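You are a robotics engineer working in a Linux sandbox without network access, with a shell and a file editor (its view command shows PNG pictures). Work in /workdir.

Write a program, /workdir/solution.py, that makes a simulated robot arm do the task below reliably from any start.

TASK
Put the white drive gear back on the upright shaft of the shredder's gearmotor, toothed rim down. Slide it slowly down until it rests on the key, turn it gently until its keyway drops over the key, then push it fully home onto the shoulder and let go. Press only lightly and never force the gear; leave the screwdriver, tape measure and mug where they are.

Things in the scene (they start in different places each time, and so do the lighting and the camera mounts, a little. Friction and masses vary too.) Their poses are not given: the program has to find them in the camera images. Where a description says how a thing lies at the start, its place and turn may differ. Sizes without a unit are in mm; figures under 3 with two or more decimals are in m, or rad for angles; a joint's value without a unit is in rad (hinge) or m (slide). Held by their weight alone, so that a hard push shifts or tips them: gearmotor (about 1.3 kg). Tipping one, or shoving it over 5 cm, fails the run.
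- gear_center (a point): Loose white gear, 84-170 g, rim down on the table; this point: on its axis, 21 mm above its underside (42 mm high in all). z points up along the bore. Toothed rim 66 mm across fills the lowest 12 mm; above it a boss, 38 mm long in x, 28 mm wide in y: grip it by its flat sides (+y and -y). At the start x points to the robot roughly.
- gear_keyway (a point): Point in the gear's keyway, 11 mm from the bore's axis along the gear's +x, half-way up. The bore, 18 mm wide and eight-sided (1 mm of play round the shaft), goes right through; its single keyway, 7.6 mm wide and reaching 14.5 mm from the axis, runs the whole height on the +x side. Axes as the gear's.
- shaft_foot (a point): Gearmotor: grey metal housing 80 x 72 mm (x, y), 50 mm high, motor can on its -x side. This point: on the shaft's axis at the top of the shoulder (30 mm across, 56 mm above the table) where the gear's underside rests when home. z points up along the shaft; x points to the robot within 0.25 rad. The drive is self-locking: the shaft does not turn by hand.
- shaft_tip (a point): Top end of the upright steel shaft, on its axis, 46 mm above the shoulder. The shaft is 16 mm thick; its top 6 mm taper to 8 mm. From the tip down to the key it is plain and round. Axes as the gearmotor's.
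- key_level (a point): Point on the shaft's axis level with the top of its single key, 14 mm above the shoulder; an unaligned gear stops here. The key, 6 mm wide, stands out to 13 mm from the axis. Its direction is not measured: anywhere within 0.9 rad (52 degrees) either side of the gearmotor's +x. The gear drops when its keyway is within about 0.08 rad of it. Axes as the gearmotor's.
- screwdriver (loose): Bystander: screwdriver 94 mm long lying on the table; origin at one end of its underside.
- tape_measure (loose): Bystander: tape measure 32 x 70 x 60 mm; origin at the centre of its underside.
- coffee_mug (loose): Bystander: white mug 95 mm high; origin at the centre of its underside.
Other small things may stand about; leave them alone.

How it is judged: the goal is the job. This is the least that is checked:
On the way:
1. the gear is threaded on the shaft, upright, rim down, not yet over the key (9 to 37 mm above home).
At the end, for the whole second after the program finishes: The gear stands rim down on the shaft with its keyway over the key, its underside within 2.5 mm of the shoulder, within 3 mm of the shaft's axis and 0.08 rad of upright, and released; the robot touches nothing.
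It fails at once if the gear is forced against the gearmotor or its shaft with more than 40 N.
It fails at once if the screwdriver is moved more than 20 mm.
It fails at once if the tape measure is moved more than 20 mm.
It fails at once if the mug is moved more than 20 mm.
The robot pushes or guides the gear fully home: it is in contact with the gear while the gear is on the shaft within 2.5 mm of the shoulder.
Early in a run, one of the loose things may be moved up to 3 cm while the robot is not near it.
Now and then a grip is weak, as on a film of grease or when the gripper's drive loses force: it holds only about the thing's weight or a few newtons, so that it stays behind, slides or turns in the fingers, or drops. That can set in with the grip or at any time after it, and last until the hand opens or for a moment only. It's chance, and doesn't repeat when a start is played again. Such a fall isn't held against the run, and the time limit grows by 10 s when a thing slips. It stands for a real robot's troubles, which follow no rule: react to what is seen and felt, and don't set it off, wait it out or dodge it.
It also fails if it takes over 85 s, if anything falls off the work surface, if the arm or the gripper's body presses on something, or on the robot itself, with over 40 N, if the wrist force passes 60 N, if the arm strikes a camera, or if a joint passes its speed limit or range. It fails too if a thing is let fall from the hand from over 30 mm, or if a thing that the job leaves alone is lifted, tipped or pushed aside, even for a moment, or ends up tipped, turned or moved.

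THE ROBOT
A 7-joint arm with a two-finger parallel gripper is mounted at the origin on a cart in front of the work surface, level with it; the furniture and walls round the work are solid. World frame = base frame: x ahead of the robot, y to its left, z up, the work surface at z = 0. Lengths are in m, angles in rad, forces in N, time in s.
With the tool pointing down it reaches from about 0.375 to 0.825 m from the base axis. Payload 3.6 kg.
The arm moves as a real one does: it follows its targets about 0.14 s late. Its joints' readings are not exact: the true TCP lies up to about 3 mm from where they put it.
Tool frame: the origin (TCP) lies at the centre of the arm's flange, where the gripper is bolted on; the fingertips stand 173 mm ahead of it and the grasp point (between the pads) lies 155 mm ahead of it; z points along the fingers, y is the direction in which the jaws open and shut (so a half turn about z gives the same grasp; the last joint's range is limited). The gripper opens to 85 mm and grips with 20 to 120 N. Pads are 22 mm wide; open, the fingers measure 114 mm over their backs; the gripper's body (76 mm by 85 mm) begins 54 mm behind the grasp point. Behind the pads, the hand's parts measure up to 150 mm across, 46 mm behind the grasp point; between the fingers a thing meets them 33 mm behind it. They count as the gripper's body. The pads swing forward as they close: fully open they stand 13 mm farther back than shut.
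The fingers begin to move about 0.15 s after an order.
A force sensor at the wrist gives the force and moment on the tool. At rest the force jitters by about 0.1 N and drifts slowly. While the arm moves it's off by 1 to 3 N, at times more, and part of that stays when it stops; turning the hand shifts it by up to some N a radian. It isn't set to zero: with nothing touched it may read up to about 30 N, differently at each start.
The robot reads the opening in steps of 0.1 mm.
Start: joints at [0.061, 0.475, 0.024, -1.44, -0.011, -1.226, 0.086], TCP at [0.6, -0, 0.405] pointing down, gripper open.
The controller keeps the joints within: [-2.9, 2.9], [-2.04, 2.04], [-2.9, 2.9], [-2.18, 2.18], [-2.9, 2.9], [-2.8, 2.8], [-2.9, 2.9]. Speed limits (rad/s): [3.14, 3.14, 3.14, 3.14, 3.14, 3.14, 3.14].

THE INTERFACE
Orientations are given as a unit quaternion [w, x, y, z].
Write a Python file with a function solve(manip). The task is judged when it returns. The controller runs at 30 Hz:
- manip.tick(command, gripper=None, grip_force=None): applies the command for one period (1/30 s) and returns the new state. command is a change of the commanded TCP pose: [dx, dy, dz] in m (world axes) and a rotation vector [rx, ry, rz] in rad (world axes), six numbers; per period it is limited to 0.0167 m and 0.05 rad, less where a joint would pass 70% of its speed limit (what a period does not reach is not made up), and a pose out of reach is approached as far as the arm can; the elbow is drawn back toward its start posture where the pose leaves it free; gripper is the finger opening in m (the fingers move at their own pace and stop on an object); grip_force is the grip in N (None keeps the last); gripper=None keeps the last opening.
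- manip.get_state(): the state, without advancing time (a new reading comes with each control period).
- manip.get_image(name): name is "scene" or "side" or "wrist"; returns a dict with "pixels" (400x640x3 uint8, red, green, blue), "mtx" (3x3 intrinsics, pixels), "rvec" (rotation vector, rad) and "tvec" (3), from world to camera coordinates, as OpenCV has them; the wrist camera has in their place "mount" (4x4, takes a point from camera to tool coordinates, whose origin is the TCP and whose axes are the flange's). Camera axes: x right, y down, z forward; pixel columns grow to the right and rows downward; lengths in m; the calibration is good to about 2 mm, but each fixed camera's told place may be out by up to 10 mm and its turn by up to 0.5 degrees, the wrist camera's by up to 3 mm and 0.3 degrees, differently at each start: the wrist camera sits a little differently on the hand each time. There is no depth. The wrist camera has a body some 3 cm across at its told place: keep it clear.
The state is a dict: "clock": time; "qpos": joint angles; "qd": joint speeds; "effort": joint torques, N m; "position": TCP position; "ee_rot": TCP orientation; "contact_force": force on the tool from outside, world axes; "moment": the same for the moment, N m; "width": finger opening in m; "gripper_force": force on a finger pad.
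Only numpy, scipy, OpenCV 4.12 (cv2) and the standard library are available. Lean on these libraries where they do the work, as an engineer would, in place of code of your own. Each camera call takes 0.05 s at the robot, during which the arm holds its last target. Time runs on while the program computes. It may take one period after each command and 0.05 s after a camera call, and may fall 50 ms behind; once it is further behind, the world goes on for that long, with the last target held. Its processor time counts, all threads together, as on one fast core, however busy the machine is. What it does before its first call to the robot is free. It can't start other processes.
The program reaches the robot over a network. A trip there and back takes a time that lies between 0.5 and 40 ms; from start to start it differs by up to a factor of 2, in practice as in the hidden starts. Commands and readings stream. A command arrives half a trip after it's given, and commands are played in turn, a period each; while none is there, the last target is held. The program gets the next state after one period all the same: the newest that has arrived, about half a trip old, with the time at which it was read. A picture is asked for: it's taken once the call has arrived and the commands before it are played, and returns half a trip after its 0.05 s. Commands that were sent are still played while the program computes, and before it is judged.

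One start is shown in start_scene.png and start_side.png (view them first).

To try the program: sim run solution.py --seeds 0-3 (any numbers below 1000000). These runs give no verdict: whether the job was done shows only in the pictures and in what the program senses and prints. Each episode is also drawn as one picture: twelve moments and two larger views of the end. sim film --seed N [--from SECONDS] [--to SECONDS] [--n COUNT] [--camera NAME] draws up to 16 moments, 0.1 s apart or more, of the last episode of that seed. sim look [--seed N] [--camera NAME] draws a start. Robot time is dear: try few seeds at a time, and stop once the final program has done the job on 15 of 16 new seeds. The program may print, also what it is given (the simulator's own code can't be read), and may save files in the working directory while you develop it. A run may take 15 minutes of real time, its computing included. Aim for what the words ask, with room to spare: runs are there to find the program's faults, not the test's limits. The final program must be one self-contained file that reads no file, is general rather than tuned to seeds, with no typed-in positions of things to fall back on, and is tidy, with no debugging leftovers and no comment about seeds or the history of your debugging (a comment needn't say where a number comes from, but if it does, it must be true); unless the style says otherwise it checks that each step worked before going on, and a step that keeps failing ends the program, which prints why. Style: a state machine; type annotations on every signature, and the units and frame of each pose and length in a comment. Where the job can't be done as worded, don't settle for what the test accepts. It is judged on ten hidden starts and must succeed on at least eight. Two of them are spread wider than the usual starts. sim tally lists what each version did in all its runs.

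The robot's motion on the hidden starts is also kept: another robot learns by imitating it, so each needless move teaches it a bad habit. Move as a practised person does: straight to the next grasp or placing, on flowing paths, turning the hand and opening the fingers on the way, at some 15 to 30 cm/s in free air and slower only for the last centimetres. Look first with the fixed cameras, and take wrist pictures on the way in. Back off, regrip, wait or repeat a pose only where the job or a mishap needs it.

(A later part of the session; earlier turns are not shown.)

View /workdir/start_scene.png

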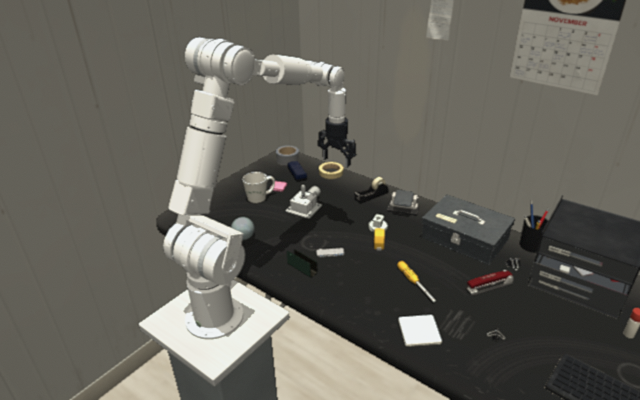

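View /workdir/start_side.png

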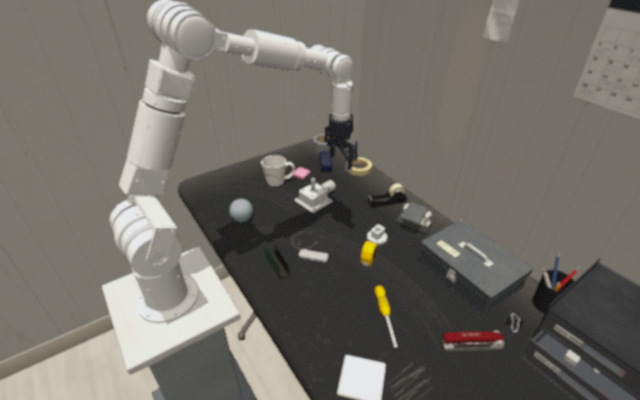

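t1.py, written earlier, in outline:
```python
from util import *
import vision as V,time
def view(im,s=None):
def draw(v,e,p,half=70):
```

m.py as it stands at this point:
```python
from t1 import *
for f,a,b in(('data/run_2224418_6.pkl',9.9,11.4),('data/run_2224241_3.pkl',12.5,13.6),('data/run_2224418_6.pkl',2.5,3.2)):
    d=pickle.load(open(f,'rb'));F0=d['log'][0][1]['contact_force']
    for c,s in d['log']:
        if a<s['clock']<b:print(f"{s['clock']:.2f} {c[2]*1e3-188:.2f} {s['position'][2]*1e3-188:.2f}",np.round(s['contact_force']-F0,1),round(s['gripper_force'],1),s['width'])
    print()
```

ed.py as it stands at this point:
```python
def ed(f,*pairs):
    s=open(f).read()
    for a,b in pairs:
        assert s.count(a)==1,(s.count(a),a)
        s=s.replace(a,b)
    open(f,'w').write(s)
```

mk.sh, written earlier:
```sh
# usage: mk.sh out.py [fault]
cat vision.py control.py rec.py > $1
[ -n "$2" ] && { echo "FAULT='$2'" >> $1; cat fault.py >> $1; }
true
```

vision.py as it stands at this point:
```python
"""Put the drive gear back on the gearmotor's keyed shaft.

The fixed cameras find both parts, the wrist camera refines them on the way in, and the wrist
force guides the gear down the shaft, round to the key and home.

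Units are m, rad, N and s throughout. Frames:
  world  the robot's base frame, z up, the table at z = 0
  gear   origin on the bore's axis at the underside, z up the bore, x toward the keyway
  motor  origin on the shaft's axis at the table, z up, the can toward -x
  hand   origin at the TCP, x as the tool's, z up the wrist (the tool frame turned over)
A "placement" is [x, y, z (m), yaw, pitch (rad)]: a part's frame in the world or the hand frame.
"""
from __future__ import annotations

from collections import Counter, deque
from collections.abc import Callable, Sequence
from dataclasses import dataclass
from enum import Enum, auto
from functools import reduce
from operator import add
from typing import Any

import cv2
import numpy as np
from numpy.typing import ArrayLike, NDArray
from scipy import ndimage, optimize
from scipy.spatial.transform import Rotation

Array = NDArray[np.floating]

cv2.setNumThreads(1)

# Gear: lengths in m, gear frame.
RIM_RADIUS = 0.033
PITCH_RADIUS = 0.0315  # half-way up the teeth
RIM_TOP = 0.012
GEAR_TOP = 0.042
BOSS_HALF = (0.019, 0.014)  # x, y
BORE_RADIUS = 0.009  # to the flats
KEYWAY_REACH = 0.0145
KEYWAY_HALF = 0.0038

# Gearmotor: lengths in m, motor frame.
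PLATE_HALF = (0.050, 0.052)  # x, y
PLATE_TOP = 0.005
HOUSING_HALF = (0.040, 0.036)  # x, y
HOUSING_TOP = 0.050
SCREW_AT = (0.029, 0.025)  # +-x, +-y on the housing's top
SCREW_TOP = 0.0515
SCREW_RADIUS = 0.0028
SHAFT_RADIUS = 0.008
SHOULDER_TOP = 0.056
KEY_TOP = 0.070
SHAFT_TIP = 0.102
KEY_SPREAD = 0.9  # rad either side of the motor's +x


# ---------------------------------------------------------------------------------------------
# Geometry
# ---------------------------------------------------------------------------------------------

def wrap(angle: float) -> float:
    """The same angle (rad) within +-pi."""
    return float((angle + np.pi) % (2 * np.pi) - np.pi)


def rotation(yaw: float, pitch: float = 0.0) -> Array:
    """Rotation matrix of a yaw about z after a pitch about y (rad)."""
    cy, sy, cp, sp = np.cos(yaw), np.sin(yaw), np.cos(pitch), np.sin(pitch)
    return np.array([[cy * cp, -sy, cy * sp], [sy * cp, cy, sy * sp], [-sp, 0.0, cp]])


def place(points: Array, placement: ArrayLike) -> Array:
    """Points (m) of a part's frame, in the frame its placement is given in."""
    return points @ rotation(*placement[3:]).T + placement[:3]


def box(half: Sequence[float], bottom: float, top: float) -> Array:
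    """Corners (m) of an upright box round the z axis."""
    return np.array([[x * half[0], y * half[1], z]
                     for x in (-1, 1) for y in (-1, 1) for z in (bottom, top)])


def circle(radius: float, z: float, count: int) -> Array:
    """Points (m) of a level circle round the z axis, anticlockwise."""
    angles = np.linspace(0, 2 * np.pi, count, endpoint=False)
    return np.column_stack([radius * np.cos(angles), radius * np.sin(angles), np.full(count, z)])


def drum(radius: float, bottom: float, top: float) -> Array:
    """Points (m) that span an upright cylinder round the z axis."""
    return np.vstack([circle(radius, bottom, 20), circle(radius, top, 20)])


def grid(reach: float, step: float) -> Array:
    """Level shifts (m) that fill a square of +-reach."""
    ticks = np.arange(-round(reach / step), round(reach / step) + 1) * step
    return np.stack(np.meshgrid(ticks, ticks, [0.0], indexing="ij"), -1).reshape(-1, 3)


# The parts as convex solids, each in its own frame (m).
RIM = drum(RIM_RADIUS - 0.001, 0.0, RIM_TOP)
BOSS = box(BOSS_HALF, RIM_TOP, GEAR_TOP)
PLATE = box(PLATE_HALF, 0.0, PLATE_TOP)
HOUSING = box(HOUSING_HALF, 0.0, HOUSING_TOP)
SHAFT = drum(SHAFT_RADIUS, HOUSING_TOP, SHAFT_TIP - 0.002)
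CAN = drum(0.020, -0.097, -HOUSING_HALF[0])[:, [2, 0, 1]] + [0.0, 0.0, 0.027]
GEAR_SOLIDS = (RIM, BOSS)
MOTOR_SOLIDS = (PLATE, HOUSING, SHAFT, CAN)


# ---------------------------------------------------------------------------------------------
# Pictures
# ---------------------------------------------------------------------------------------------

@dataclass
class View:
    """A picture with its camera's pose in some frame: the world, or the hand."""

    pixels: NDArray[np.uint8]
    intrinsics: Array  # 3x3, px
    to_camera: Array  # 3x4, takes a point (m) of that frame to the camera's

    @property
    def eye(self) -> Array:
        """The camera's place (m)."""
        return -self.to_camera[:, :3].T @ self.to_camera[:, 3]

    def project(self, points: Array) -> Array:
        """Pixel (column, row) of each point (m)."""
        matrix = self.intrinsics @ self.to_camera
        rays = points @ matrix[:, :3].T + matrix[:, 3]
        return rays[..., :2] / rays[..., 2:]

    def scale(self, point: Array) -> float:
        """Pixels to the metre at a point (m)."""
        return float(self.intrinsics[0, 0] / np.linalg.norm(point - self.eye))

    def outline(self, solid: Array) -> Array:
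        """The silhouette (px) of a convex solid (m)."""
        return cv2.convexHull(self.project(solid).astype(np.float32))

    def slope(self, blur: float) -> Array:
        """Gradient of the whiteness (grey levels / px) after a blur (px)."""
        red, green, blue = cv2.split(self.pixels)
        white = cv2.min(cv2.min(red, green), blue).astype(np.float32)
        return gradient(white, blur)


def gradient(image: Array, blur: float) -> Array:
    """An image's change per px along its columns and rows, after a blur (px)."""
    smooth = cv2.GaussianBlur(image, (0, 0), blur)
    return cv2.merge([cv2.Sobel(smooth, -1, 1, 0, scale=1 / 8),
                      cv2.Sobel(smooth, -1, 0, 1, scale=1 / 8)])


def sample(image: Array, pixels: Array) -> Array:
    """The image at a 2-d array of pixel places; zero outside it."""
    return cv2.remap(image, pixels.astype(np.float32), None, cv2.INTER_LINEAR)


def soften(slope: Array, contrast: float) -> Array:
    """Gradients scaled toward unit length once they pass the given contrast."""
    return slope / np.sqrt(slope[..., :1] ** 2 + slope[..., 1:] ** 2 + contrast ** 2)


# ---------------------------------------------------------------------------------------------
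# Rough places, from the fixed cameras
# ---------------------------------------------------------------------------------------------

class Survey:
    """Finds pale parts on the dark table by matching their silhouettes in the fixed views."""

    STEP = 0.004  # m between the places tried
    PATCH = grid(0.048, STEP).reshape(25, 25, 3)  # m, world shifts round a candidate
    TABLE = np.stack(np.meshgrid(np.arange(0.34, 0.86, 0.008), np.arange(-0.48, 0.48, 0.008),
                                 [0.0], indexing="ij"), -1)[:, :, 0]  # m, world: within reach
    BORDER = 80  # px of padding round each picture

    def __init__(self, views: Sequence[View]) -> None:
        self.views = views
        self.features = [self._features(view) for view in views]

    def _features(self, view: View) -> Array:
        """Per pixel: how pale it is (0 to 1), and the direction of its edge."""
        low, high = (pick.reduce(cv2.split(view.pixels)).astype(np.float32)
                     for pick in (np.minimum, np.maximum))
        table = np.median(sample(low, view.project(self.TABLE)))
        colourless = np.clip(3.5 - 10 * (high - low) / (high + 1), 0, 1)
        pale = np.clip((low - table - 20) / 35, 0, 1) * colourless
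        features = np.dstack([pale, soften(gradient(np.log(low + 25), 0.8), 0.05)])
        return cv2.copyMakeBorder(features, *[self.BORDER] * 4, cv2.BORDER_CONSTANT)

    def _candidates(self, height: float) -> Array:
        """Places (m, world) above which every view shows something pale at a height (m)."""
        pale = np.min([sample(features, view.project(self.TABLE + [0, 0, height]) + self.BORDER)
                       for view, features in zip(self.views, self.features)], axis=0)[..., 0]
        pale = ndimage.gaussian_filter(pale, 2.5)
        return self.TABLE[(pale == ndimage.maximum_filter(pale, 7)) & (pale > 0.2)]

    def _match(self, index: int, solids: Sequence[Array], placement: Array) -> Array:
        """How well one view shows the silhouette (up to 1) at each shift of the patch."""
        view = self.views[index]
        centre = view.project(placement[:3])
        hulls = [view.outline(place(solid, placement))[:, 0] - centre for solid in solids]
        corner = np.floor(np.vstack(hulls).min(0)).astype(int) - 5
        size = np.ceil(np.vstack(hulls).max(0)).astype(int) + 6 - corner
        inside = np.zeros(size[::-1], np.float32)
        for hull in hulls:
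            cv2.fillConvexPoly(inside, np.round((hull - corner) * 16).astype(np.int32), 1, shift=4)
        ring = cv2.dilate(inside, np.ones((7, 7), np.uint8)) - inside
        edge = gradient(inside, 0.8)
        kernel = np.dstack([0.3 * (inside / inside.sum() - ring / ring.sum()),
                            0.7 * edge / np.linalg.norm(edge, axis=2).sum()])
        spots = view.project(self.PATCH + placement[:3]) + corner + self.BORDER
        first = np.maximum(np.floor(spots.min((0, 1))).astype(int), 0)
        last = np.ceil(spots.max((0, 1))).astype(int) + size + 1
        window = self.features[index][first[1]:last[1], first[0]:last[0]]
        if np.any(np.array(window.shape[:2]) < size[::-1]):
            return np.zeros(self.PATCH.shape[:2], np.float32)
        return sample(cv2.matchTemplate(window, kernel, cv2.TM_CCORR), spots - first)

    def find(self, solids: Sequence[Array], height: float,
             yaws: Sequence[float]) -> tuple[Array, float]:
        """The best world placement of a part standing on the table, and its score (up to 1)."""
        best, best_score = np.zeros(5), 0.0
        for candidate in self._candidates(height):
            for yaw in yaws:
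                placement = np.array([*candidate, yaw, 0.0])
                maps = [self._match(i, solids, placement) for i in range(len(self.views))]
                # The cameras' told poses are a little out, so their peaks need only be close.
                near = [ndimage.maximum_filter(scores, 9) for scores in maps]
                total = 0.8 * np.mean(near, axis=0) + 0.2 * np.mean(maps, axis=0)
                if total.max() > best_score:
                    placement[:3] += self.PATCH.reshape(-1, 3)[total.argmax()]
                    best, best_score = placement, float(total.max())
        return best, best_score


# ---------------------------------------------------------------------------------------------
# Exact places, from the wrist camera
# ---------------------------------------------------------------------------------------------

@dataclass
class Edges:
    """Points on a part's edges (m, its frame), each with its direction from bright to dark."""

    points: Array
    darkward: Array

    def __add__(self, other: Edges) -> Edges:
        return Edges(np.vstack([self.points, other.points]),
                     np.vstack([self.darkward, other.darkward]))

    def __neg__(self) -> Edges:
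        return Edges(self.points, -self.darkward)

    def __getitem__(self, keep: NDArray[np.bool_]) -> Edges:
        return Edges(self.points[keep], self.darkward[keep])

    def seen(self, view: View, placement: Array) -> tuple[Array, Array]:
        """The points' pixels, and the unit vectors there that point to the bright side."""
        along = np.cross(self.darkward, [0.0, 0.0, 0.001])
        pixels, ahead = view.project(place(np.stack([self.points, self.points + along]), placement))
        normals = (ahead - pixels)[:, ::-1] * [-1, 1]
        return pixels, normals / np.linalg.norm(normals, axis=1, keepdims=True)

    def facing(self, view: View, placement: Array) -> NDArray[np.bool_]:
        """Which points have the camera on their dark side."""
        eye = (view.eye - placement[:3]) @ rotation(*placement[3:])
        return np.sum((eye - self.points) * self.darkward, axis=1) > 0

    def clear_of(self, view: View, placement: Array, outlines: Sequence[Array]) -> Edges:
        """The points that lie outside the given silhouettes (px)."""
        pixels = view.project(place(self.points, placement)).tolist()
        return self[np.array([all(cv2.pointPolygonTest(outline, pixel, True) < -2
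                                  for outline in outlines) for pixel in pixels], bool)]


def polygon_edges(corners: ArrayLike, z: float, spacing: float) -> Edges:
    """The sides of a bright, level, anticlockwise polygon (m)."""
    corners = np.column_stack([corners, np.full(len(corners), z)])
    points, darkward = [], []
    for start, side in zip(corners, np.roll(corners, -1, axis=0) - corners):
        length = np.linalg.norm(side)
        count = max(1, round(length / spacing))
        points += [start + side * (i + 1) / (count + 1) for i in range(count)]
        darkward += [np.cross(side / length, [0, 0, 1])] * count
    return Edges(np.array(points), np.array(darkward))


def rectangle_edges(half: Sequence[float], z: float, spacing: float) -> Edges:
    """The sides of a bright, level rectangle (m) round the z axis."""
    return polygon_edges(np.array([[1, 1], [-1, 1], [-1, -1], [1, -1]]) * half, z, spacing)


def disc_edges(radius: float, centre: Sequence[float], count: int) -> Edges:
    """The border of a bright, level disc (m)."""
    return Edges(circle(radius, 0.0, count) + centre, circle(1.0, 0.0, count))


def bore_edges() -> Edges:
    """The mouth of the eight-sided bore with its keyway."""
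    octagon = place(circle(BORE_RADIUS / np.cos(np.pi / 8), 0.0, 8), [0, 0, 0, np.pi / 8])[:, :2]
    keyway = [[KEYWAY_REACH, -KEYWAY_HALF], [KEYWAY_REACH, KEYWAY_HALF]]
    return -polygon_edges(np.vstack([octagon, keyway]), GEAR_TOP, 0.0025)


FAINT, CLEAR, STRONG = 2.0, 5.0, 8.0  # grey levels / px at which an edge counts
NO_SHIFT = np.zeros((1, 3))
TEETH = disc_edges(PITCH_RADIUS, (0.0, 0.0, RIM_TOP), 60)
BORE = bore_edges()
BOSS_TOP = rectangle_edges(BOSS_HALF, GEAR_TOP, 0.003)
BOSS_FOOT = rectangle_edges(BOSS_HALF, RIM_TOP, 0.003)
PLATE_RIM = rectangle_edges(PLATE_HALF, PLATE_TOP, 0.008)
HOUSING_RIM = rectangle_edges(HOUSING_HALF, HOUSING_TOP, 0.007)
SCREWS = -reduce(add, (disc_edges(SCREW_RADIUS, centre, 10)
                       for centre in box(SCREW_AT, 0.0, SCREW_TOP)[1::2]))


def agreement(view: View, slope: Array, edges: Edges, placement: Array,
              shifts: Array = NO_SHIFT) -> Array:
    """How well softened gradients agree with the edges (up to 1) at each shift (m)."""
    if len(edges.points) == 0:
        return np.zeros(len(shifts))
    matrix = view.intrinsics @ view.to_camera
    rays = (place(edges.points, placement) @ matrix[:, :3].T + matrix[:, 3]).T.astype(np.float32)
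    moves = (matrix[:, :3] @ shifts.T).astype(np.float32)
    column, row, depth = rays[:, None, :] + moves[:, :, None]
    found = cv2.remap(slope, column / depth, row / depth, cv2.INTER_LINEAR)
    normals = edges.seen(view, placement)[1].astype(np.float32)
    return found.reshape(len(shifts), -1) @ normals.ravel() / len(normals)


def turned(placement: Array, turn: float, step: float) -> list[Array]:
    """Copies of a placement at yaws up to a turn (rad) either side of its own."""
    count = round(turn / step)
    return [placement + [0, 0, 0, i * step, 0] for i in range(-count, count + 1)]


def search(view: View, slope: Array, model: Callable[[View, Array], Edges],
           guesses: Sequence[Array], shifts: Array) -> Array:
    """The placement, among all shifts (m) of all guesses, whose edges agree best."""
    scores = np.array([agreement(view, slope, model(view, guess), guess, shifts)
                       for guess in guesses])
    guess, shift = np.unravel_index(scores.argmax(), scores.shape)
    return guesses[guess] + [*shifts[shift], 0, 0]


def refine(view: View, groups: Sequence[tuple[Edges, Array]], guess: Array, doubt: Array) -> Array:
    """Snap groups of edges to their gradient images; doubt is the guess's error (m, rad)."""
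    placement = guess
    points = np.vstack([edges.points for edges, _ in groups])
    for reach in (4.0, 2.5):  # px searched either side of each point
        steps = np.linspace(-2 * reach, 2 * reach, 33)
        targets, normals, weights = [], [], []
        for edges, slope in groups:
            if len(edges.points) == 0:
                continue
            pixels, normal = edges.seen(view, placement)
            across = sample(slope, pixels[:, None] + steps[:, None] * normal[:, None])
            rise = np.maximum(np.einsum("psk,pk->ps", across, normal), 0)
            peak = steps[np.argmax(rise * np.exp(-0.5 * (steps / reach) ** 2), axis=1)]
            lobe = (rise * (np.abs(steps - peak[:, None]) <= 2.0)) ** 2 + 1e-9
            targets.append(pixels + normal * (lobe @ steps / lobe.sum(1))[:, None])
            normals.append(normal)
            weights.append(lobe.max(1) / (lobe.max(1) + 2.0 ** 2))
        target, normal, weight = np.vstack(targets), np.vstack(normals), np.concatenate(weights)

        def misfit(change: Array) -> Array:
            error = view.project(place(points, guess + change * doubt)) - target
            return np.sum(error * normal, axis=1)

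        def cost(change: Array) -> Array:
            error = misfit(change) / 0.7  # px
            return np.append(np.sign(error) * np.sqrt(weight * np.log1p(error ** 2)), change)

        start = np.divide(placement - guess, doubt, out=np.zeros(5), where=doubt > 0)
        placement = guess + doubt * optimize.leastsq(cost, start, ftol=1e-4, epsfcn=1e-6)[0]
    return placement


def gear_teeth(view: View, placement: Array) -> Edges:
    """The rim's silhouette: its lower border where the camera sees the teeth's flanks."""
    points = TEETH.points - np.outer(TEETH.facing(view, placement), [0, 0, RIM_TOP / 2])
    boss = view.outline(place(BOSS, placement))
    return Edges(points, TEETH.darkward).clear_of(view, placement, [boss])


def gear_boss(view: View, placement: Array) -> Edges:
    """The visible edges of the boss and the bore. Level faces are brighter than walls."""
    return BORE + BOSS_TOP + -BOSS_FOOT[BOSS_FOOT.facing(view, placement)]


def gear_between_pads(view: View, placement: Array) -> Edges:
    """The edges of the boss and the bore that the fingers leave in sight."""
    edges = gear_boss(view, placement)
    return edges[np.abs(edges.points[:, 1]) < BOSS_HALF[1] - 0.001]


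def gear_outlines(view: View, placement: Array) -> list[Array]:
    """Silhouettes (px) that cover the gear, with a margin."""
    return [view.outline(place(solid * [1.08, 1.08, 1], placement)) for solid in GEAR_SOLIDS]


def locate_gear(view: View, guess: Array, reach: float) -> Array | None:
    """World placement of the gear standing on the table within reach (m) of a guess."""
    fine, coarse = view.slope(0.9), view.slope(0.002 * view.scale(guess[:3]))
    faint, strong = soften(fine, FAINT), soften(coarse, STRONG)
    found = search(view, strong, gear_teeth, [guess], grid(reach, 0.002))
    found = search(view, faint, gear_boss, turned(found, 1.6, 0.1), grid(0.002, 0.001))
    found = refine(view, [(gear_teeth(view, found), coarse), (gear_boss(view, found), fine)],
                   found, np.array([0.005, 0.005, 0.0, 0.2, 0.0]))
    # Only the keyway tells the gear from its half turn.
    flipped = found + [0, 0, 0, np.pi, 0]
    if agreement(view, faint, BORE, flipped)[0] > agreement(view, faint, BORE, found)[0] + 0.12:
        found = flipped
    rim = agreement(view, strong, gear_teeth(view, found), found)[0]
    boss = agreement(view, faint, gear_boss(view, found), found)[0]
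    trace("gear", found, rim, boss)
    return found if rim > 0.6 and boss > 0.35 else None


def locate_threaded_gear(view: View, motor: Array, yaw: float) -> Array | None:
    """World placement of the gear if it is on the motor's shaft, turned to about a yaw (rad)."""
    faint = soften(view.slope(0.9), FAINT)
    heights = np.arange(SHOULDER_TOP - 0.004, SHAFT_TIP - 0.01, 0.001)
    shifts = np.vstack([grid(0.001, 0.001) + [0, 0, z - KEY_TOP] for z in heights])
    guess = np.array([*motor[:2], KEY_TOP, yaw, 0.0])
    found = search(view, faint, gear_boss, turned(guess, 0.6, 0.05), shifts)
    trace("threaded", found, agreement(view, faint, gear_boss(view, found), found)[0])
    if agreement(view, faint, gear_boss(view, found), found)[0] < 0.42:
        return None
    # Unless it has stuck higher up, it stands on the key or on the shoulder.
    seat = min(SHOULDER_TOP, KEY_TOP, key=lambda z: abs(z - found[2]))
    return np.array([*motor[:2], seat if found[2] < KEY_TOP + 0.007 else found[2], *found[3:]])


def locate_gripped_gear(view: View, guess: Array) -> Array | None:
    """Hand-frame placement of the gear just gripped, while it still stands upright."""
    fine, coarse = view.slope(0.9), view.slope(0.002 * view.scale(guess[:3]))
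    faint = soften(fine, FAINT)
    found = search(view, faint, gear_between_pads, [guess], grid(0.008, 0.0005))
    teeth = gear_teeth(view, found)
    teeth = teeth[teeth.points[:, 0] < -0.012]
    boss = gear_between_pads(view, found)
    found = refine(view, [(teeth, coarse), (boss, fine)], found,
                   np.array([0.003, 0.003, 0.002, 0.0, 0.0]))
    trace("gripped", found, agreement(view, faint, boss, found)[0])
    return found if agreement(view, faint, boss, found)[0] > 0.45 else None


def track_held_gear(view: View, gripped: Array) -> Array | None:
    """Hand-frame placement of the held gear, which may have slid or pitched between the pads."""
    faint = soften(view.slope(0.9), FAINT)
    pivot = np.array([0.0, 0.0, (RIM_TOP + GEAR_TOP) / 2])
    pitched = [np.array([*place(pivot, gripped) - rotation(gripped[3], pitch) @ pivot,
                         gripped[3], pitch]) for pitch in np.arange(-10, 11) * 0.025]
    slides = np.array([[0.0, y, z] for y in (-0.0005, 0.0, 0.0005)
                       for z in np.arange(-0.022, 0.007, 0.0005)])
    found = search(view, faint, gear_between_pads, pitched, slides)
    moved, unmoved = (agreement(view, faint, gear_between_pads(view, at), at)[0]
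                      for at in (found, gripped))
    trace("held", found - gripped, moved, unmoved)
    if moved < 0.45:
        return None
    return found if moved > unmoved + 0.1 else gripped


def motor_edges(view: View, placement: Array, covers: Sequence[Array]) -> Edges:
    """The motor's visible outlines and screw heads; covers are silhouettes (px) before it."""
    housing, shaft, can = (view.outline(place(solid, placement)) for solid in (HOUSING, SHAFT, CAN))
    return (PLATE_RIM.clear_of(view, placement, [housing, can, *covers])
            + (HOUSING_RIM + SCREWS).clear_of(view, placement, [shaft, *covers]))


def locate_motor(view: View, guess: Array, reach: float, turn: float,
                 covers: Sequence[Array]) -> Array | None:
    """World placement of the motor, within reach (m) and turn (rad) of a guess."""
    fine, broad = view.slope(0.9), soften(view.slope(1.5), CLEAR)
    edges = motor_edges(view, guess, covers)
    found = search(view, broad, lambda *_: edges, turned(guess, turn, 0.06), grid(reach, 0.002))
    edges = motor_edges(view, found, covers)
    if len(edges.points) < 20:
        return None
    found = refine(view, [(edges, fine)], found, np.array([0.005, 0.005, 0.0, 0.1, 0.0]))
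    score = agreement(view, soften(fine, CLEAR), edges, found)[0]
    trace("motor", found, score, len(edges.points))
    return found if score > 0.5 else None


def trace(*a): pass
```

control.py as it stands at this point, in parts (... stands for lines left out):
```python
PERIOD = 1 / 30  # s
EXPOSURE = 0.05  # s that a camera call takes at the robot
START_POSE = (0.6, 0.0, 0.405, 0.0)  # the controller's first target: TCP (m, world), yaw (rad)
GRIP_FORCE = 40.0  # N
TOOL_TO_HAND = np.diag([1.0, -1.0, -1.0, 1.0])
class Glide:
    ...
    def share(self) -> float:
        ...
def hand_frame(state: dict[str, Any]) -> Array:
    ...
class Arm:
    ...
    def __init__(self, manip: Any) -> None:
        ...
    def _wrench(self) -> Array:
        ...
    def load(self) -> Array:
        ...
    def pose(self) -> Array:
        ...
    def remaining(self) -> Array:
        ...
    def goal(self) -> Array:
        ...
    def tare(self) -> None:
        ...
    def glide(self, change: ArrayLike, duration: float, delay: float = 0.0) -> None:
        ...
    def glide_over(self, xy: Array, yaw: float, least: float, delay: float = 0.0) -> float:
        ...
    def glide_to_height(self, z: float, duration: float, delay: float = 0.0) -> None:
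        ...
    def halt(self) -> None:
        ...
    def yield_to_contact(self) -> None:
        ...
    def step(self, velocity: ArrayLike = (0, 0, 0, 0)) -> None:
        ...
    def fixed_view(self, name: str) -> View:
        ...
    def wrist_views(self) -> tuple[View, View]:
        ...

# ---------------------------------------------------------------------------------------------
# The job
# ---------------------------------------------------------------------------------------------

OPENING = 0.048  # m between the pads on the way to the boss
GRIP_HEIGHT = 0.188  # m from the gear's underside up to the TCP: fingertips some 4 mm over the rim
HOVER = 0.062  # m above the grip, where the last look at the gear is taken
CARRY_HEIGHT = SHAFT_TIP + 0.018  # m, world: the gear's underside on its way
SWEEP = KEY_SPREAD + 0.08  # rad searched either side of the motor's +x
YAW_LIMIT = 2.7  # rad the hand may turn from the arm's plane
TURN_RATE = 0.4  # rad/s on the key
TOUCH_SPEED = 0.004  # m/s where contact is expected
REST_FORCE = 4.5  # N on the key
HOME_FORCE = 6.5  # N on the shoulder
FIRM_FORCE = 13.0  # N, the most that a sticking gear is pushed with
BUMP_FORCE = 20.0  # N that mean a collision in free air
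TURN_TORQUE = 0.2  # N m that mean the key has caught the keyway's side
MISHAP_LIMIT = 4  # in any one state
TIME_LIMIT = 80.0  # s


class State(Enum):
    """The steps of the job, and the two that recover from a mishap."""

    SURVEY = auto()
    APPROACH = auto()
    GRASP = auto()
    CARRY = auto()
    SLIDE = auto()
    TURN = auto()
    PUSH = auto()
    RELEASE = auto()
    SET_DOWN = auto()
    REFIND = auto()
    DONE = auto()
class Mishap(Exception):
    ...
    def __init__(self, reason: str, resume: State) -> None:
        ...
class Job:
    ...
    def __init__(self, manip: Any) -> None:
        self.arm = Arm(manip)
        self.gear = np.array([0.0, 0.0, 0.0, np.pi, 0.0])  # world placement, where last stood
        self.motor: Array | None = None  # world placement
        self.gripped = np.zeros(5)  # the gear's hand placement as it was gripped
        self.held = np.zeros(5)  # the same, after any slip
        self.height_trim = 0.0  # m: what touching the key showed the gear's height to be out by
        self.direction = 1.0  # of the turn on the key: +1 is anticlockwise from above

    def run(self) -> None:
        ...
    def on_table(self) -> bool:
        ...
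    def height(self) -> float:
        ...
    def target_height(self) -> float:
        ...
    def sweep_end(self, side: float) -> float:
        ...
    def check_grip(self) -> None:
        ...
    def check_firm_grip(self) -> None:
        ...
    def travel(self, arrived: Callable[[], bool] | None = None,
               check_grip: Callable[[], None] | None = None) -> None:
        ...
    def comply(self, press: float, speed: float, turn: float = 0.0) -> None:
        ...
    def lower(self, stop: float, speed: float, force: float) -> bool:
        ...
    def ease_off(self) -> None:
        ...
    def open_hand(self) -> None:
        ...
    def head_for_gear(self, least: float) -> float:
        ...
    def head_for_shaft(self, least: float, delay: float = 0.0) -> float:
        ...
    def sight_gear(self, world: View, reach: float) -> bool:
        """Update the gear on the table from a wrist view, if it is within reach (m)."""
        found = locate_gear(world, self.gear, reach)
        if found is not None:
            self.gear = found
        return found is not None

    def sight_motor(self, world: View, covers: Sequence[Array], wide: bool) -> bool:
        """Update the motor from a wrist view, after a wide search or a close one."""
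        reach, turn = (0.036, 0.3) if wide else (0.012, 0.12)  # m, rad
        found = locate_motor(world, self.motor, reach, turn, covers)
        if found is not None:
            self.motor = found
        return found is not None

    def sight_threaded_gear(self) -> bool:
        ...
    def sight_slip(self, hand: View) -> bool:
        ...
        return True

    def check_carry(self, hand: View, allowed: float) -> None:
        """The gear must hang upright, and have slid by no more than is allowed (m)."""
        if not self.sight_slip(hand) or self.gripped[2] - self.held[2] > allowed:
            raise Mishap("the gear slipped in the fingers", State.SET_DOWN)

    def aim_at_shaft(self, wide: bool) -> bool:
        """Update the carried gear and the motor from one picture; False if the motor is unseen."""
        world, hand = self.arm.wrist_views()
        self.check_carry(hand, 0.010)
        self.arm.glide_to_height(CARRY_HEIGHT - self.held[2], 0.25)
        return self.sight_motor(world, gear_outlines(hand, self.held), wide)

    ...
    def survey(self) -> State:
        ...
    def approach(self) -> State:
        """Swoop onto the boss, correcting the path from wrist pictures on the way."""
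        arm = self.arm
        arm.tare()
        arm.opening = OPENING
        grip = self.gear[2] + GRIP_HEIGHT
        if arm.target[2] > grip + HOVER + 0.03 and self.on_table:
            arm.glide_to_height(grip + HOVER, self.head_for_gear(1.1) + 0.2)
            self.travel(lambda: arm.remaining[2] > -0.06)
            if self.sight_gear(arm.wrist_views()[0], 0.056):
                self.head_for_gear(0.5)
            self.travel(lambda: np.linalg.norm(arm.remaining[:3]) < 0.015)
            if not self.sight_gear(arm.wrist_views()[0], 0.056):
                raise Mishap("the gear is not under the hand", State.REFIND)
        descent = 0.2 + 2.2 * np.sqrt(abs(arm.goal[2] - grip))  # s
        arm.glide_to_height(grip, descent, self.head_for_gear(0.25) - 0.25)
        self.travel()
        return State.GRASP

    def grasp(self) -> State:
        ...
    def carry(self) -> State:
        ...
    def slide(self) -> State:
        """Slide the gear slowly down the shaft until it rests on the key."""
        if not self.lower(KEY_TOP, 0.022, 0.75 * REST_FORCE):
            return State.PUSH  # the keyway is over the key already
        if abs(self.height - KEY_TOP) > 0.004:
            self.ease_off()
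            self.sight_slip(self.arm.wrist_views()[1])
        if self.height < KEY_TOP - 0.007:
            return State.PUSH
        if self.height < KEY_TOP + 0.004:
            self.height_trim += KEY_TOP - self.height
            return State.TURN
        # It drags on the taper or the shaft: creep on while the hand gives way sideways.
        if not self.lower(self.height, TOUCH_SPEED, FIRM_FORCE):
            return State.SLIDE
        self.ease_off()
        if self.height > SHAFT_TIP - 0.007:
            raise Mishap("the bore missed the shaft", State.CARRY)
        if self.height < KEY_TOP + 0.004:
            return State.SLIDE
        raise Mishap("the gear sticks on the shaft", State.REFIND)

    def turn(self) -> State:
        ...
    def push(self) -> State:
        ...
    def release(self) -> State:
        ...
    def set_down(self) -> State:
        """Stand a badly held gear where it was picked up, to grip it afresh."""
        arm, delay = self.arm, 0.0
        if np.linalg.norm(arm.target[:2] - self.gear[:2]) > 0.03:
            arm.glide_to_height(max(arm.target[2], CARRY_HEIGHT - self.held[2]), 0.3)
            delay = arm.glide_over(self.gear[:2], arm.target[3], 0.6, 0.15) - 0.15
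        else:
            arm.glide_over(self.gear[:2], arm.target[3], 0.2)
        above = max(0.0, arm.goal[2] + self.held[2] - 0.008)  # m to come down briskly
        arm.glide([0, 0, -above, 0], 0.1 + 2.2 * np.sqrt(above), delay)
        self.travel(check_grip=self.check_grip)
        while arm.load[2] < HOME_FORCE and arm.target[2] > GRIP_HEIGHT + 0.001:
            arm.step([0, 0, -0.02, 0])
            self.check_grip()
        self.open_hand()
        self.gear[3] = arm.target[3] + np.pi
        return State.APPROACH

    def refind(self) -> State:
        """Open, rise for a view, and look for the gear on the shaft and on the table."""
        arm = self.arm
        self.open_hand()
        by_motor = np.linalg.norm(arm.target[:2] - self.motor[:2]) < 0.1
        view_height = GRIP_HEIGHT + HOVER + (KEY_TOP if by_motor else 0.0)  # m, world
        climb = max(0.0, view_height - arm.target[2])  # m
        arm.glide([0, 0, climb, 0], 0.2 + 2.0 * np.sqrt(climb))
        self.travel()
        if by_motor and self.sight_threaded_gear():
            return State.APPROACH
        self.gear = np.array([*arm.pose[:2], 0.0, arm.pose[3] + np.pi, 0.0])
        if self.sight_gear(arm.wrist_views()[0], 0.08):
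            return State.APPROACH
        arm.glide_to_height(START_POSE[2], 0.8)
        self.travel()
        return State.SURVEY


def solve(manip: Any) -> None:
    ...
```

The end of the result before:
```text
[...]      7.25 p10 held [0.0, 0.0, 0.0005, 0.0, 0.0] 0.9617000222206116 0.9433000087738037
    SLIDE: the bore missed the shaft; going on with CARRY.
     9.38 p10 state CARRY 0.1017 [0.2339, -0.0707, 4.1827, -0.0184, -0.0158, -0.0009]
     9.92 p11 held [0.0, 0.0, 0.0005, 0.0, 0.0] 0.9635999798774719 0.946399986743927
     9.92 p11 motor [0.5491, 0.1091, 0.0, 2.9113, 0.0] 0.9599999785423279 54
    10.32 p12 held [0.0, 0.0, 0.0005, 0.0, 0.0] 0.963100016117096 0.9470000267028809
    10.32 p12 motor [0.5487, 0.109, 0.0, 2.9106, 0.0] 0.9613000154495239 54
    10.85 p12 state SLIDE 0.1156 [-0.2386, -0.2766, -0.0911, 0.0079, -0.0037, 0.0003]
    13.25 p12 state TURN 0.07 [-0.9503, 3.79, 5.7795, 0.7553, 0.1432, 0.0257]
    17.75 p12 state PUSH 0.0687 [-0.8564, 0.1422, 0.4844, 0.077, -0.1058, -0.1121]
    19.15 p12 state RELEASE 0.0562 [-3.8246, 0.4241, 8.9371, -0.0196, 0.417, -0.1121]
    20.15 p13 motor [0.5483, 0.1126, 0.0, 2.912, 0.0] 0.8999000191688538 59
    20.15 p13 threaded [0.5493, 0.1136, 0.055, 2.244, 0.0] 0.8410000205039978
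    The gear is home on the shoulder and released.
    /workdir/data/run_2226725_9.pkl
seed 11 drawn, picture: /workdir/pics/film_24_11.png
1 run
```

```bash
cd /workdir; cat > m.py <<'E'
from t1 import *
o=[]
for f in sorted(glob.glob('data/run_*')+glob.glob('old/run_*')):
    d=pickle.load(open(f,'rb'))
    for t,i,a in d['tr']:
        if a[0]=='gear' and a[3]<.5 and a[2]>.6:
            p=d['pics'][i];w=1-.05/(p['after']['clock']-p['before']['clock']);s=dict(p['before']);s['position']=s['position']*(1-w)+w*p['after']['position'];v=view(p['im'],s)
            print(f,i,a);o.append(draw(v,V.BORE[:0],a[1],55));o.append(draw(v,V.gear_boss(v,a[1])+V.gear_teeth(v,a[1]),a[1],55))
sheet(o,'pics/w.png',4)
E
python3 m.py
```

View /workdir/pics/w.png

```text
data/run_2225712_0.pkl 3 ['gear', array([ 0.4543, -0.1185,  0.    ,  2.8684,  0.    ]), np.float32(0.90800333), np.float32(0.48568177)]
data/run_2225712_0.pkl 8 ['gear', array([0.465 , 0.0717, 0.    , 4.3323, 0.    ]), np.float32(0.921364), np.float32(0.4391764)]
data/run_2225712_0.pkl 9 ['gear', array([0.4649, 0.0714, 0.    , 4.3407, 0.    ]), np.float32(0.9158366), np.float32(0.45760018)]
data/run_2226024_6.pkl 3 ['gear', array([ 0.6883, -0.0743,  0.    ,  2.781 ,  0.    ]), np.float32(0.9252197), np.float32(0.37108028)]
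data/run_2226725_9.pkl 3 ['gear', array([ 0.5164, -0.3435,  0.    ,  3.601 ,  0.    ]), np.float32(0.76086825), np.float32(0.40870723)]
data/run_2226725_9.pkl 4 ['gear', array([ 0.5147, -0.3432,  0.    ,  3.5532,  0.    ]), np.float32(0.7825478), np.float32(0.24025774)]
data/run_2226725_9.pkl 5 ['gear', array([ 0.5164, -0.3385,  0.    ,  3.5998,  0.    ]), np.float32(0.9197615), np.float32(0.40929753)]
old/run_2224009_6.pkl 3 ['gear', array([ 0.4569, -0.1212,  0.    ,  3.0337,  0.    ]), np.float32(0.8819567), np.float32(0.31668478)]
```

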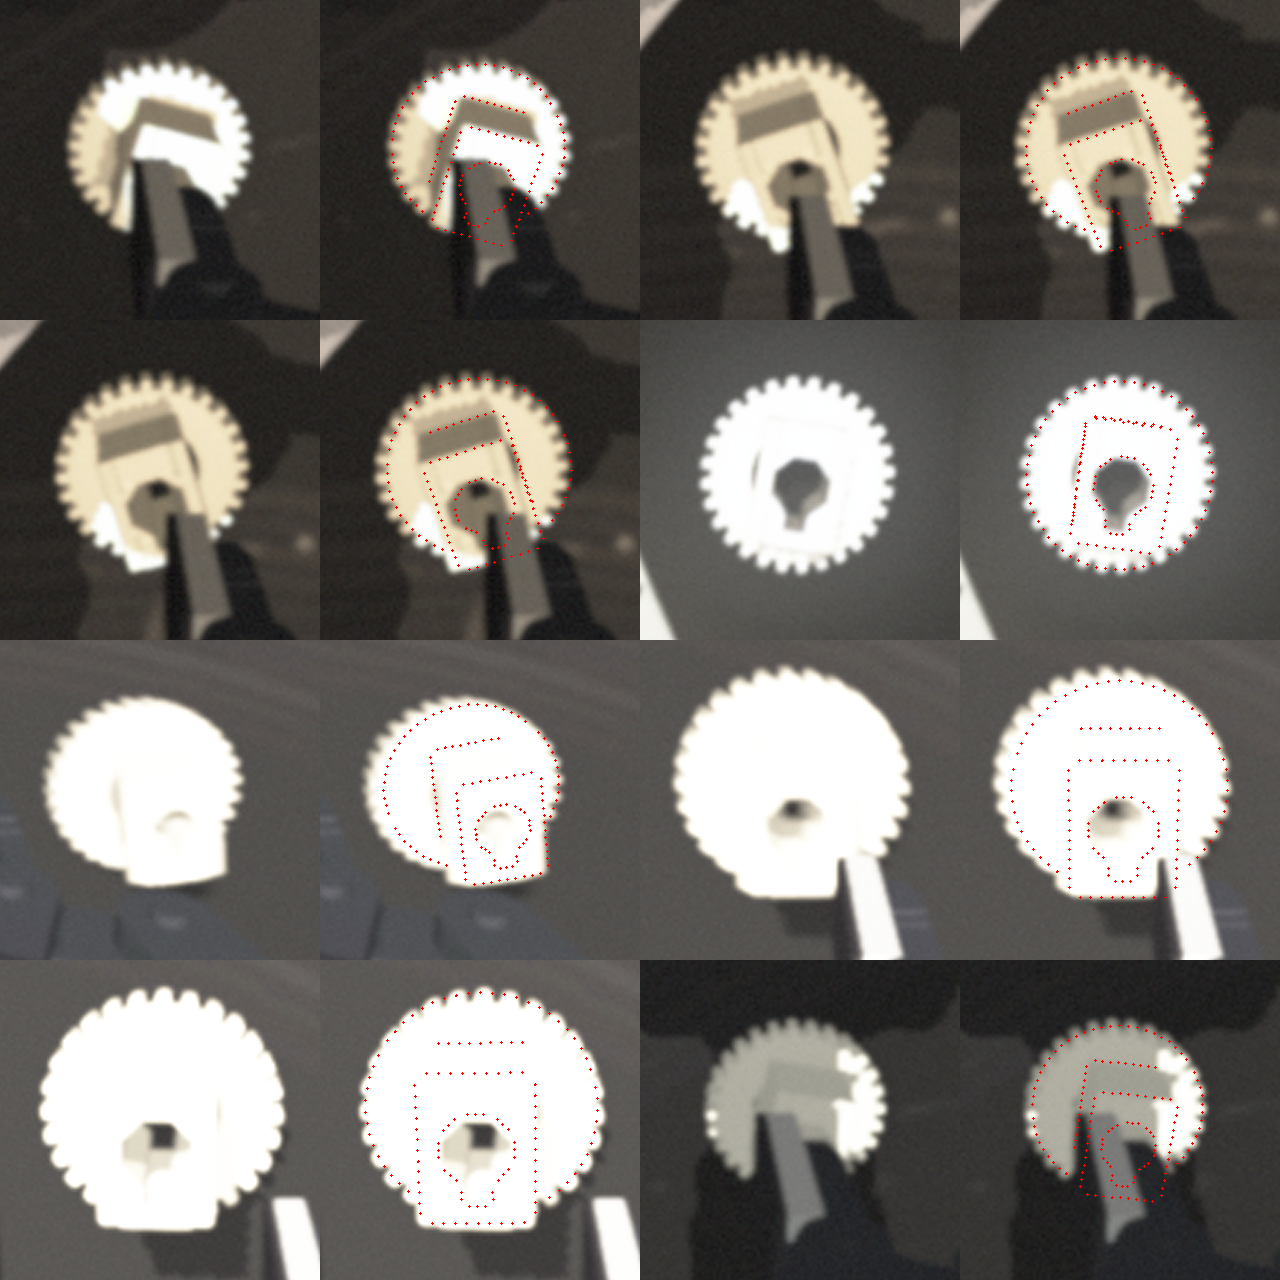

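```bash
cd /workdir; python3 - <<'E'
from ed import ed
ed('vision.py',
('''reach: float) -> Array | None:
    """World placement of the gear standing on the table within reach (m) of a guess."""''','''reach: float) -> tuple[Array, float] | None:
    """World placement of the gear standing on the table within reach (m) of a guess.

    With it comes how clearly (up to 1) the boss shows its yaw: glare can wash the boss out.
    """'''),
("return found if rim > 0.6 and boss > 0.35 else None","return (found, float(boss)) if rim > 0.68 and boss > 0.15 else None"),
("boss, found)[0] > 0.45 else None","boss, found)[0] > 0.3 else None"),
("if moved < 0.45:","if moved < 0.3:"),("np.arange(-0.022, 0.007","np.arange(-0.027, 0.008"))
ed('control.py',
('''        found = locate_gear(world, self.gear, reach)
        if found is not None:
            self.gear = found
        return found is not None
''','''        sighting = locate_gear(world, self.gear, reach)
        if sighting is None:
            return False
        found, clarity = sighting
        self.gear[:3] = found[:3]
        if clarity > min(self.yaw_clarity, 0.45):
            self.gear[3], self.yaw_clarity = found[3], clarity
        return True
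'''),
("        self.motor: Array | None","        self.yaw_clarity = 0.0  # how clearly (up to 1) the gear's yaw was seen\n        self.motor: Array | None"),
('''arm.pose[3] + np.pi, 0.0])
        if self.sight_gear''','''arm.pose[3] + np.pi, 0.0])
        self.yaw_clarity = 0.0
        if self.sight_gear'''),
("HOVER = 0.062","HOVER = 0.052"),("np.linalg.norm(arm.remaining[:3]) < 0.015","np.linalg.norm(arm.remaining[:3]) < 0.008"),
("arm.remaining[2] > -0.06","arm.remaining[2] > -0.065"),
("(0.036, 0.3) if wide","(0.046, 0.3) if wide"),("maxlen=12","maxlen=8"),("TIME_LIMIT = 80.0  # s","TIME_LIMIT = 72.0  # s after which no further state is begun"),
("0.6, 0.15) - 0.15","0.6, 0.25) - 0.05"),
('''            self.ease_off()
            self.sight_slip(self.arm.wrist_views()[1])
        if self.height < KEY_TOP - 0.007''','''            self.review_stall()
        if self.height < KEY_TOP - 0.007'''),
('''            self.ease_off()
            self.sight_slip(self.arm.wrist_views()[1])
            if self.height > KEY''','''            self.review_stall()
            if self.height > KEY'''),
('''    def aim_at_shaft(''','''    def review_stall(self) -> None:
        """The gear has stopped at an unexpected height: see whether it has slid in the fingers."""
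        self.ease_off()
        upright = self.sight_slip(self.arm.wrist_views()[1])
        if not upright or self.gripped[2] - self.held[2] > SLIP_LIMIT:
            highest = self.height if upright else self.arm.pose[2] + self.gripped[2]  # m, world
            threaded = highest < SHAFT_TIP - 0.008 or not self.on_table
            raise Mishap("the gear slipped in the fingers",
                         State.REFIND if threaded else State.SET_DOWN)

    def aim_at_shaft('''),
("self.check_carry(hand, 0.010)","self.check_carry(hand, SLIP_LIMIT)"),
("SWEEP = KEY","SLIP_LIMIT = 0.010  # m the gear may slide down the pads and still be threaded\nSWEEP = KEY"),
("view_height = GRIP_HEIGHT + HOVER + (","view_height = GRIP_HEIGHT + HOVER + 0.015 + ("),
)
ed('fault.py',("_F['n']=5","_F['n']=9"))
E
mv data/run_* old/; for x in slide:12 over:13 off:14; do f=${x%:*}; sh mk.sh dev_$f.py $f; sim run dev_$f.py --seeds ${x#*:} | cut -c1-170; done
```

```text
seed 12: ran (16.08 s, 0.13 s of it while the program computed)
  peaks (forces smoothed over 0.04 s; joint_speed as a share of its limit): {'wrist_N': 21.06, 'joint_speed': 0.25}
  printed:
     0.00 p-1 state SURVEY 0.4043 [0.0, 0.0, 0.0, 0.0, 0.0, 0.0]
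     0.00 p1 survey [0.504, 0.264, 0.0, 2.9416, 0.0] 0.7459
     0.00 p1 survey [0.436, -0.184, 0.0, 3.1416, 0.0] 0.8686
     0.00 p2 gear [0.438, -0.1874, 0.0, 3.3592, 0.0] 0.649399995803833 0.4871000051498413
     0.00 p2 motor [0.5113, 0.2658, 0.0, 2.9979, 0.0] 0.932200014591217 90
     0.00 p2 state APPROACH 0.4043 [0.0, 0.0, 0.0, 0.0, 0.0, 0.0]
     1.23 p3 gear [0.4401, -0.1848, 0.0, 3.4787, 0.0] 0.6389999985694885 0.39899998903274536
     1.68 p4 gear [0.4369, -0.1848, 0.0, 3.3334, 0.0] 0.9169999957084656 0.6845999956130981
     2.48 p4 state GRASP 0.1919 [0.0117, -0.382, -0.8344, -0.0068, -0.0283, -0.1185]
     2.88 p5 gripped [-0.0002, 0.0014, -0.187, 3.1416, 0.0] 0.9833999872207642
     2.88 p5 trim [0.0, -0.0014, -0.001] 0.0274 41.3794
     2.88 p5 state CARRY -0.0 [0.2821, -0.635, 5.1517, 0.0211, 0.0125, -0.1116]
     3.35 p6 held [-0.0007, 0.0, 0.0005, 0.0, -0.025] 0.9860000014305115 0.9846000075340271
     4.85 p7 held [0.0, 0.0005, 0.0, 0.0, 0.0] 0.9840999841690063 0.9829999804496765
     4.85 p7 motor [0.5121, 0.2651, 0.0, 2.9869, 0.0] 0.9501000046730042 104
     5.38 p8 held [0.0, 0.0005, 0.0, 0.0, 0.0] 0.9843000173568726 0.9822999835014343
     5.38 p8 motor [0.5128, 0.265, 0.0, 2.986, 0.0] 0.90829998254776 70
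     5.92 p8 state SLIDE 0.1137 [-0.0032, -0.0539, -0.0053, 0.0056, 0.0033, -0.001]
    inject 6.5833
     7.55 p9 held [-0.0007, 0.0005, -0.0205, 0.0, -0.025] 0.9907000064849854 -0.28459998965263367
    SLIDE: the gear slipped in the fingers; going on with REFIND.
     7.55 p9 state REFIND 0.0659 [3.1996, 1.0542, 3.4008, 0.2647, -0.5816, -0.0111]
     8.52 p10 motor [0.5118, 0.2647, 0.0, 2.9836, 0.0] 0.9175000190734863 66
     8.52 p10 threaded [0.5128, 0.2637, 0.064, 3.916, 0.0] 0.5529000163078308
     8.52 p10 state APPROACH 0.1147 [0.0683, -0.0034, 1.392, -0.01, -0.0014, -0.0068]
     9.38 p10 state GRASP 0.0535 [-0.68, 0.2184, -1.245, 0.0062, 0.0045, 0.0223]
     9.78 p11 gripped [0.0033, -0.0005, -0.1866, 3.1416, 0.0] 0.8621000051498413
     9.78 p11 trim [0.0, -0.0014, -0.001] 0.0274 41.7058
     9.78 p11 state SLIDE 0.0717 [-0.3448, 0.3253, 4.0148, 0.0645, 0.0601, 0.0293]
     9.88 p11 state TURN 0.07 [-0.137, -0.0591, 5.2745, 0.042, 0.0232, 0.025]
    12.71 p11 state PUSH 0.0688 [1.5311, 0.528, -1.4779, -0.1589, -0.3625, 0.6148]
    13.71 p11 state RELEASE 0.0574 [-5.813, -2.0831, 13.6148, -0.6029, 0.912, 0.5925]
    14.71 p12 motor [0.5113, 0.2687, 0.0, 2.9867, 0.0] 0.8878999948501587 71
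    14.71 p12 threaded [0.5103, 0.2697, 0.052, 2.9015, 0.0] 0.7296000123023987
    The gear is home on the shoulder and released.
    /workdir/data/run_2227637_4.pkl
seed 12 drawn, picture: /workdir/pics/film_25_12.png
1 run
seed 13: ran (24.06 s, 0.28 s of it while the program computed)
  peaks (forces smoothed over 0.04 s; joint_speed as a share of its limit): {'wrist_N': 9.99, 'joint_speed': 0.31}
  printed:
     0.00 p-1 state SURVEY 0.4043 [0.0, 0.0, 0.0, 0.0, 0.0, 0.0]
     0.00 p1 survey [0.648, 0.156, 0.0, 2.9416, 0.0] 0.8587
     0.00 p1 survey [0.552, -0.168, 0.0, 3.1416, 0.0] 0.9023
     0.00 p2 gear [0.5533, -0.1716, 0.0, 3.1621, 0.0] 0.958899974822998 0.973800003528595
     0.00 p2 motor [0.6434, 0.1497, 0.0, 3.0287, 0.0] 0.9498999714851379 102
     0.00 p2 state APPROACH 0.4043 [0.0, 0.0, 0.0, 0.0, 0.0, 0.0]
     1.16 p3 gear [0.5523, -0.1697, 0.0, 3.1846, 0.0] 0.9426000118255615 0.8892999887466431
     1.55 p4 gear [0.551, -0.1715, 0.0, 3.1905, 0.0] 0.9003999829292297 0.6700000166893005
     2.35 p4 state GRASP 0.1907 [0.1678, 0.0364, -0.9043, -0.0027, 0.0048, 0.0114]
     2.75 p5 gripped [0.0021, -0.0004, -0.1864, 3.1416, 0.0] 0.8482000231742859
     2.75 p5 trim [0.0, 0.0004, -0.0016] 0.0274 41.0211
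     2.75 p5 state CARRY 0.0 [0.4502, 0.4183, 6.3083, -0.0393, 0.0079, 0.0077]
    CARRY: the grip went weak; going on with SET_DOWN.
     2.94 p5 state SET_DOWN -0.0001 [0.3652, -0.0612, -0.3613, -0.0836, 0.0087, -0.0074]
     3.54 p5 state APPROACH 0.0004 [0.5074, -0.0612, 0.4077, -0.0141, 0.0019, -0.0024]
     3.84 p5 state GRASP 0.0004 [0.0039, -0.4148, 0.1848, -0.0023, -0.006, 0.0042]
     4.24 p6 gripped [0.0015, -0.0, -0.1883, 3.1416, 0.0] 0.8274999856948853
     4.24 p6 trim [0.0, 0.0004, -0.0019] 0.0273 40.5392
     4.24 p6 state CARRY -0.0 [-0.2465, -0.4965, 0.2611, -0.057, 0.0449, 0.0068]
     4.71 p7 held [-0.0007, 0.0, 0.001, 0.0, -0.025] 0.8589000105857849 0.8458999991416931
     5.81 p8 held [0.0, 0.0, 0.0, 0.0, 0.0] 0.9309999942779541 0.9309999942779541
     5.81 p8 motor [0.658, 0.13, 0.0, 3.0255, 0.0] 0.8865000009536743 101
    inject 5.9083
    CARRY: the grip went weak; going on with SET_DOWN.
     6.11 p8 state SET_DOWN 0.1212 [1.0117, -0.8086, -0.1267, -0.1507, -0.0719, 0.2032]
    SET_DOWN: the gear left the fingers; going on with REFIND.
     6.44 p8 state REFIND 0.1202 [0.5778, -1.7714, 0.4064, -0.1641, -0.085, 0.2384]
     7.34 p9 motor [0.6589, 0.13, 0.0, 3.0281, 0.0] 0.8687999844551086 67
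     7.34 p9 threaded [0.6599, 0.129, 0.052, 4.5336, 0.0] 0.2919999957084656
     7.34 p10 gear [0.6704, 0.1504, 0.0, 3.0836, 0.0] 0.32120001316070557 0.0843999981880188
     8.30 p10 state SURVEY 0.2129 [0.3042, -0.7173, 0.4218, -0.1549, -0.0843, 0.2381]
     8.30 p12 survey [0.488, 0.016, 0.0, 3.9836, 0.0] 0.9095
     8.30 p13 gear [0.4869, 0.0112, 0.0, 4.0178, 0.0] 0.9664999842643738 0.9175999760627747
     8.30 p13 motor [0.6597, 0.1303, 0.0, 3.0259, 0.0] 0.8598999977111816 115
     8.30 p13 state APPROACH 0.2158 [0.3042, -0.7173, 0.4218, -0.1549, -0.0843, 0.2381]
     9.38 p14 gear [0.4853, 0.0112, 0.0, 4.0025, 0.0] 0.9474999904632568 0.8531000018119812
     9.81 p15 gear [0.4841, 0.0115, 0.0, 3.9547, 0.0] 0.878000020980835 0.5893999934196472
    10.61 p15 state GRASP 0.0022 [0.0523, -0.5786, -0.4908, 0.004, 0.0034, -0.0095]
    11.01 p16 gripped [0.0012, -0.0001, -0.1869, 3.1416, 0.0] 0.5871999859809875
    11.01 p16 trim [0.0, 0.0005, -0.0029] 0.0274 40.909
    11.01 p16 state CARRY 0.0 [0.4294, 0.1024, 5.3706, 0.078, 0.0753, -0.018]
    11.44 p17 held [0.0, 0.0, 0.0005, 0.0, 0.0] 0.671500027179718 0.6406000256538391
    12.23 p18 held [0.0, 0.0, 0.0005, 0.0, 0.0] 0.8851000070571899 0.8734999895095825
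    12.23 p18 motor [0.6584, 0.1305, 0.0, 3.0264, 0.0] 0.6134999990463257 120
    12.70 p19 held [0.0, 0.0, 0.0005, 0.0, 0.0] 0.9136000275611877 0.9027000069618225
    12.70 p19 motor [0.6587, 0.1298, 0.0, 3.0299, 0.0] 0.8664000034332275 73
    13.23 p19 state SLIDE 0.1144 [0.3521, 0.0264, 0.086, -0.0059, -0.0242, 0.0017]
    15.77 p19 state TURN 0.07 [0.1167, 0.7985, 5.0486, 0.1313, 0.0473, -0.0043]
    20.43 p19 state PUSH 0.0687 [1.0722, 2.256, -0.3389, 0.2697, -0.0788, 0.044]
    21.63 p19 state RELEASE 0.0562 [-2.1473, 1.0296, 10.4962, -0.0921, 0.4916, 0.0396]
    22.63 p20 motor [0.6588, 0.1326, 0.0, 3.0249, 0.0] 0.8934000134468079 59
    22.63 p20 threaded [0.6588, 0.1336, 0.056, 2.2838, 0.0] 0.6439999938011169
    The gear is home on the shoulder and released.
    /workdir/data/run_2228057_2.pkl
seed 13 drawn, picture: /workdir/pics/film_26_13.png
1 run
seed 14: ran (13.99 s, 0.13 s of it while the program computed)
  peaks (forces smoothed over 0.04 s; joint_speed as a share of its limit): {'wrist_N': 15.73, 'joint_speed': 0.19}
  printed:
     0.00 p-1 state SURVEY 0.4043 [0.0, 0.0, 0.0, 0.0, 0.0, 0.0]
     0.00 p1 survey [0.6, 0.22, 0.0, 3.3416, 0.0] 0.7994
     0.00 p1 survey [0.508, -0.14, 0.0, 3.1416, 0.0] 0.8586
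     0.00 p2 gear [0.506, -0.1512, 0.0, 2.9162, 0.0] 0.9605000019073486 0.961899995803833
     0.00 p2 motor [0.5995, 0.2049, 0.0, 3.3281, 0.0] 0.947700023651123 101
     0.00 p2 state APPROACH 0.4043 [0.0, 0.0, 0.0, 0.0, 0.0, 0.0]
     1.11 p3 gear [0.504, -0.1524, 0.0, 2.9206, 0.0] 0.8888999819755554 0.766700029373169
     1.51 p4 gear [0.5039, -0.1521, 0.0, 2.8951, 0.0] 0.8597000241279602 0.6322000026702881
     2.31 p4 state GRASP 0.1905 [-0.0434, 0.1758, -0.1645, 0.0049, 0.0163, 0.0274]
     2.71 p5 gripped [0.0007, 0.0003, -0.1866, 3.1416, 0.0] 0.9394000172615051
     2.71 p5 trim [0.0, -0.0003, -0.0014] 0.0274 41.2296
     2.71 p5 state CARRY -0.0 [0.1941, -0.1222, 8.3865, -0.0208, 0.1091, 0.0258]
     3.14 p6 held [0.0, 0.0, -0.0005, 0.0, 0.0] 0.9642999768257141 0.9613999724388123
     4.51 p7 held [0.0, 0.0, -0.0005, 0.0, 0.0] 0.9646000266075134 0.9490000009536743
     4.51 p7 motor [0.5858, 0.2084, 0.0, 3.3278, 0.0] 0.832099974155426 103
     5.00 p8 held [0.0, 0.0, -0.0005, 0.0, 0.0] 0.9678999781608582 0.9559999704360962
     5.00 p8 motor [0.5869, 0.2081, 0.0, 3.3269, 0.0] 0.8863999843597412 75
     5.53 p8 state SLIDE 0.1125 [0.1353, 0.1814, 0.008, 0.0052, 0.0056, 0.0041]
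     7.92 p8 state TURN 0.07 [-0.0782, 0.4606, 6.2358, 0.0225, 0.0225, -0.0046]
    10.36 p8 state PUSH 0.0688 [-0.4421, 0.1624, 0.0134, -0.0342, 0.0375, -0.0535]
    11.62 p8 state RELEASE 0.0563 [-3.1613, 0.5887, 10.5777, 0.0383, 0.6281, -0.0633]
    12.62 p9 motor [0.5871, 0.2093, 0.0, 3.3318, 0.0] 0.8015999794006348 69
    12.62 p9 threaded [0.5871, 0.2083, 0.052, 3.5089, 0.0] 0.6583999991416931
    The gear is home on the shoulder and released.
    /workdir/data/run_2228317_7.pkl
seed 14 drawn, picture: /workdir/pics/film_27_14.png
1 run
```

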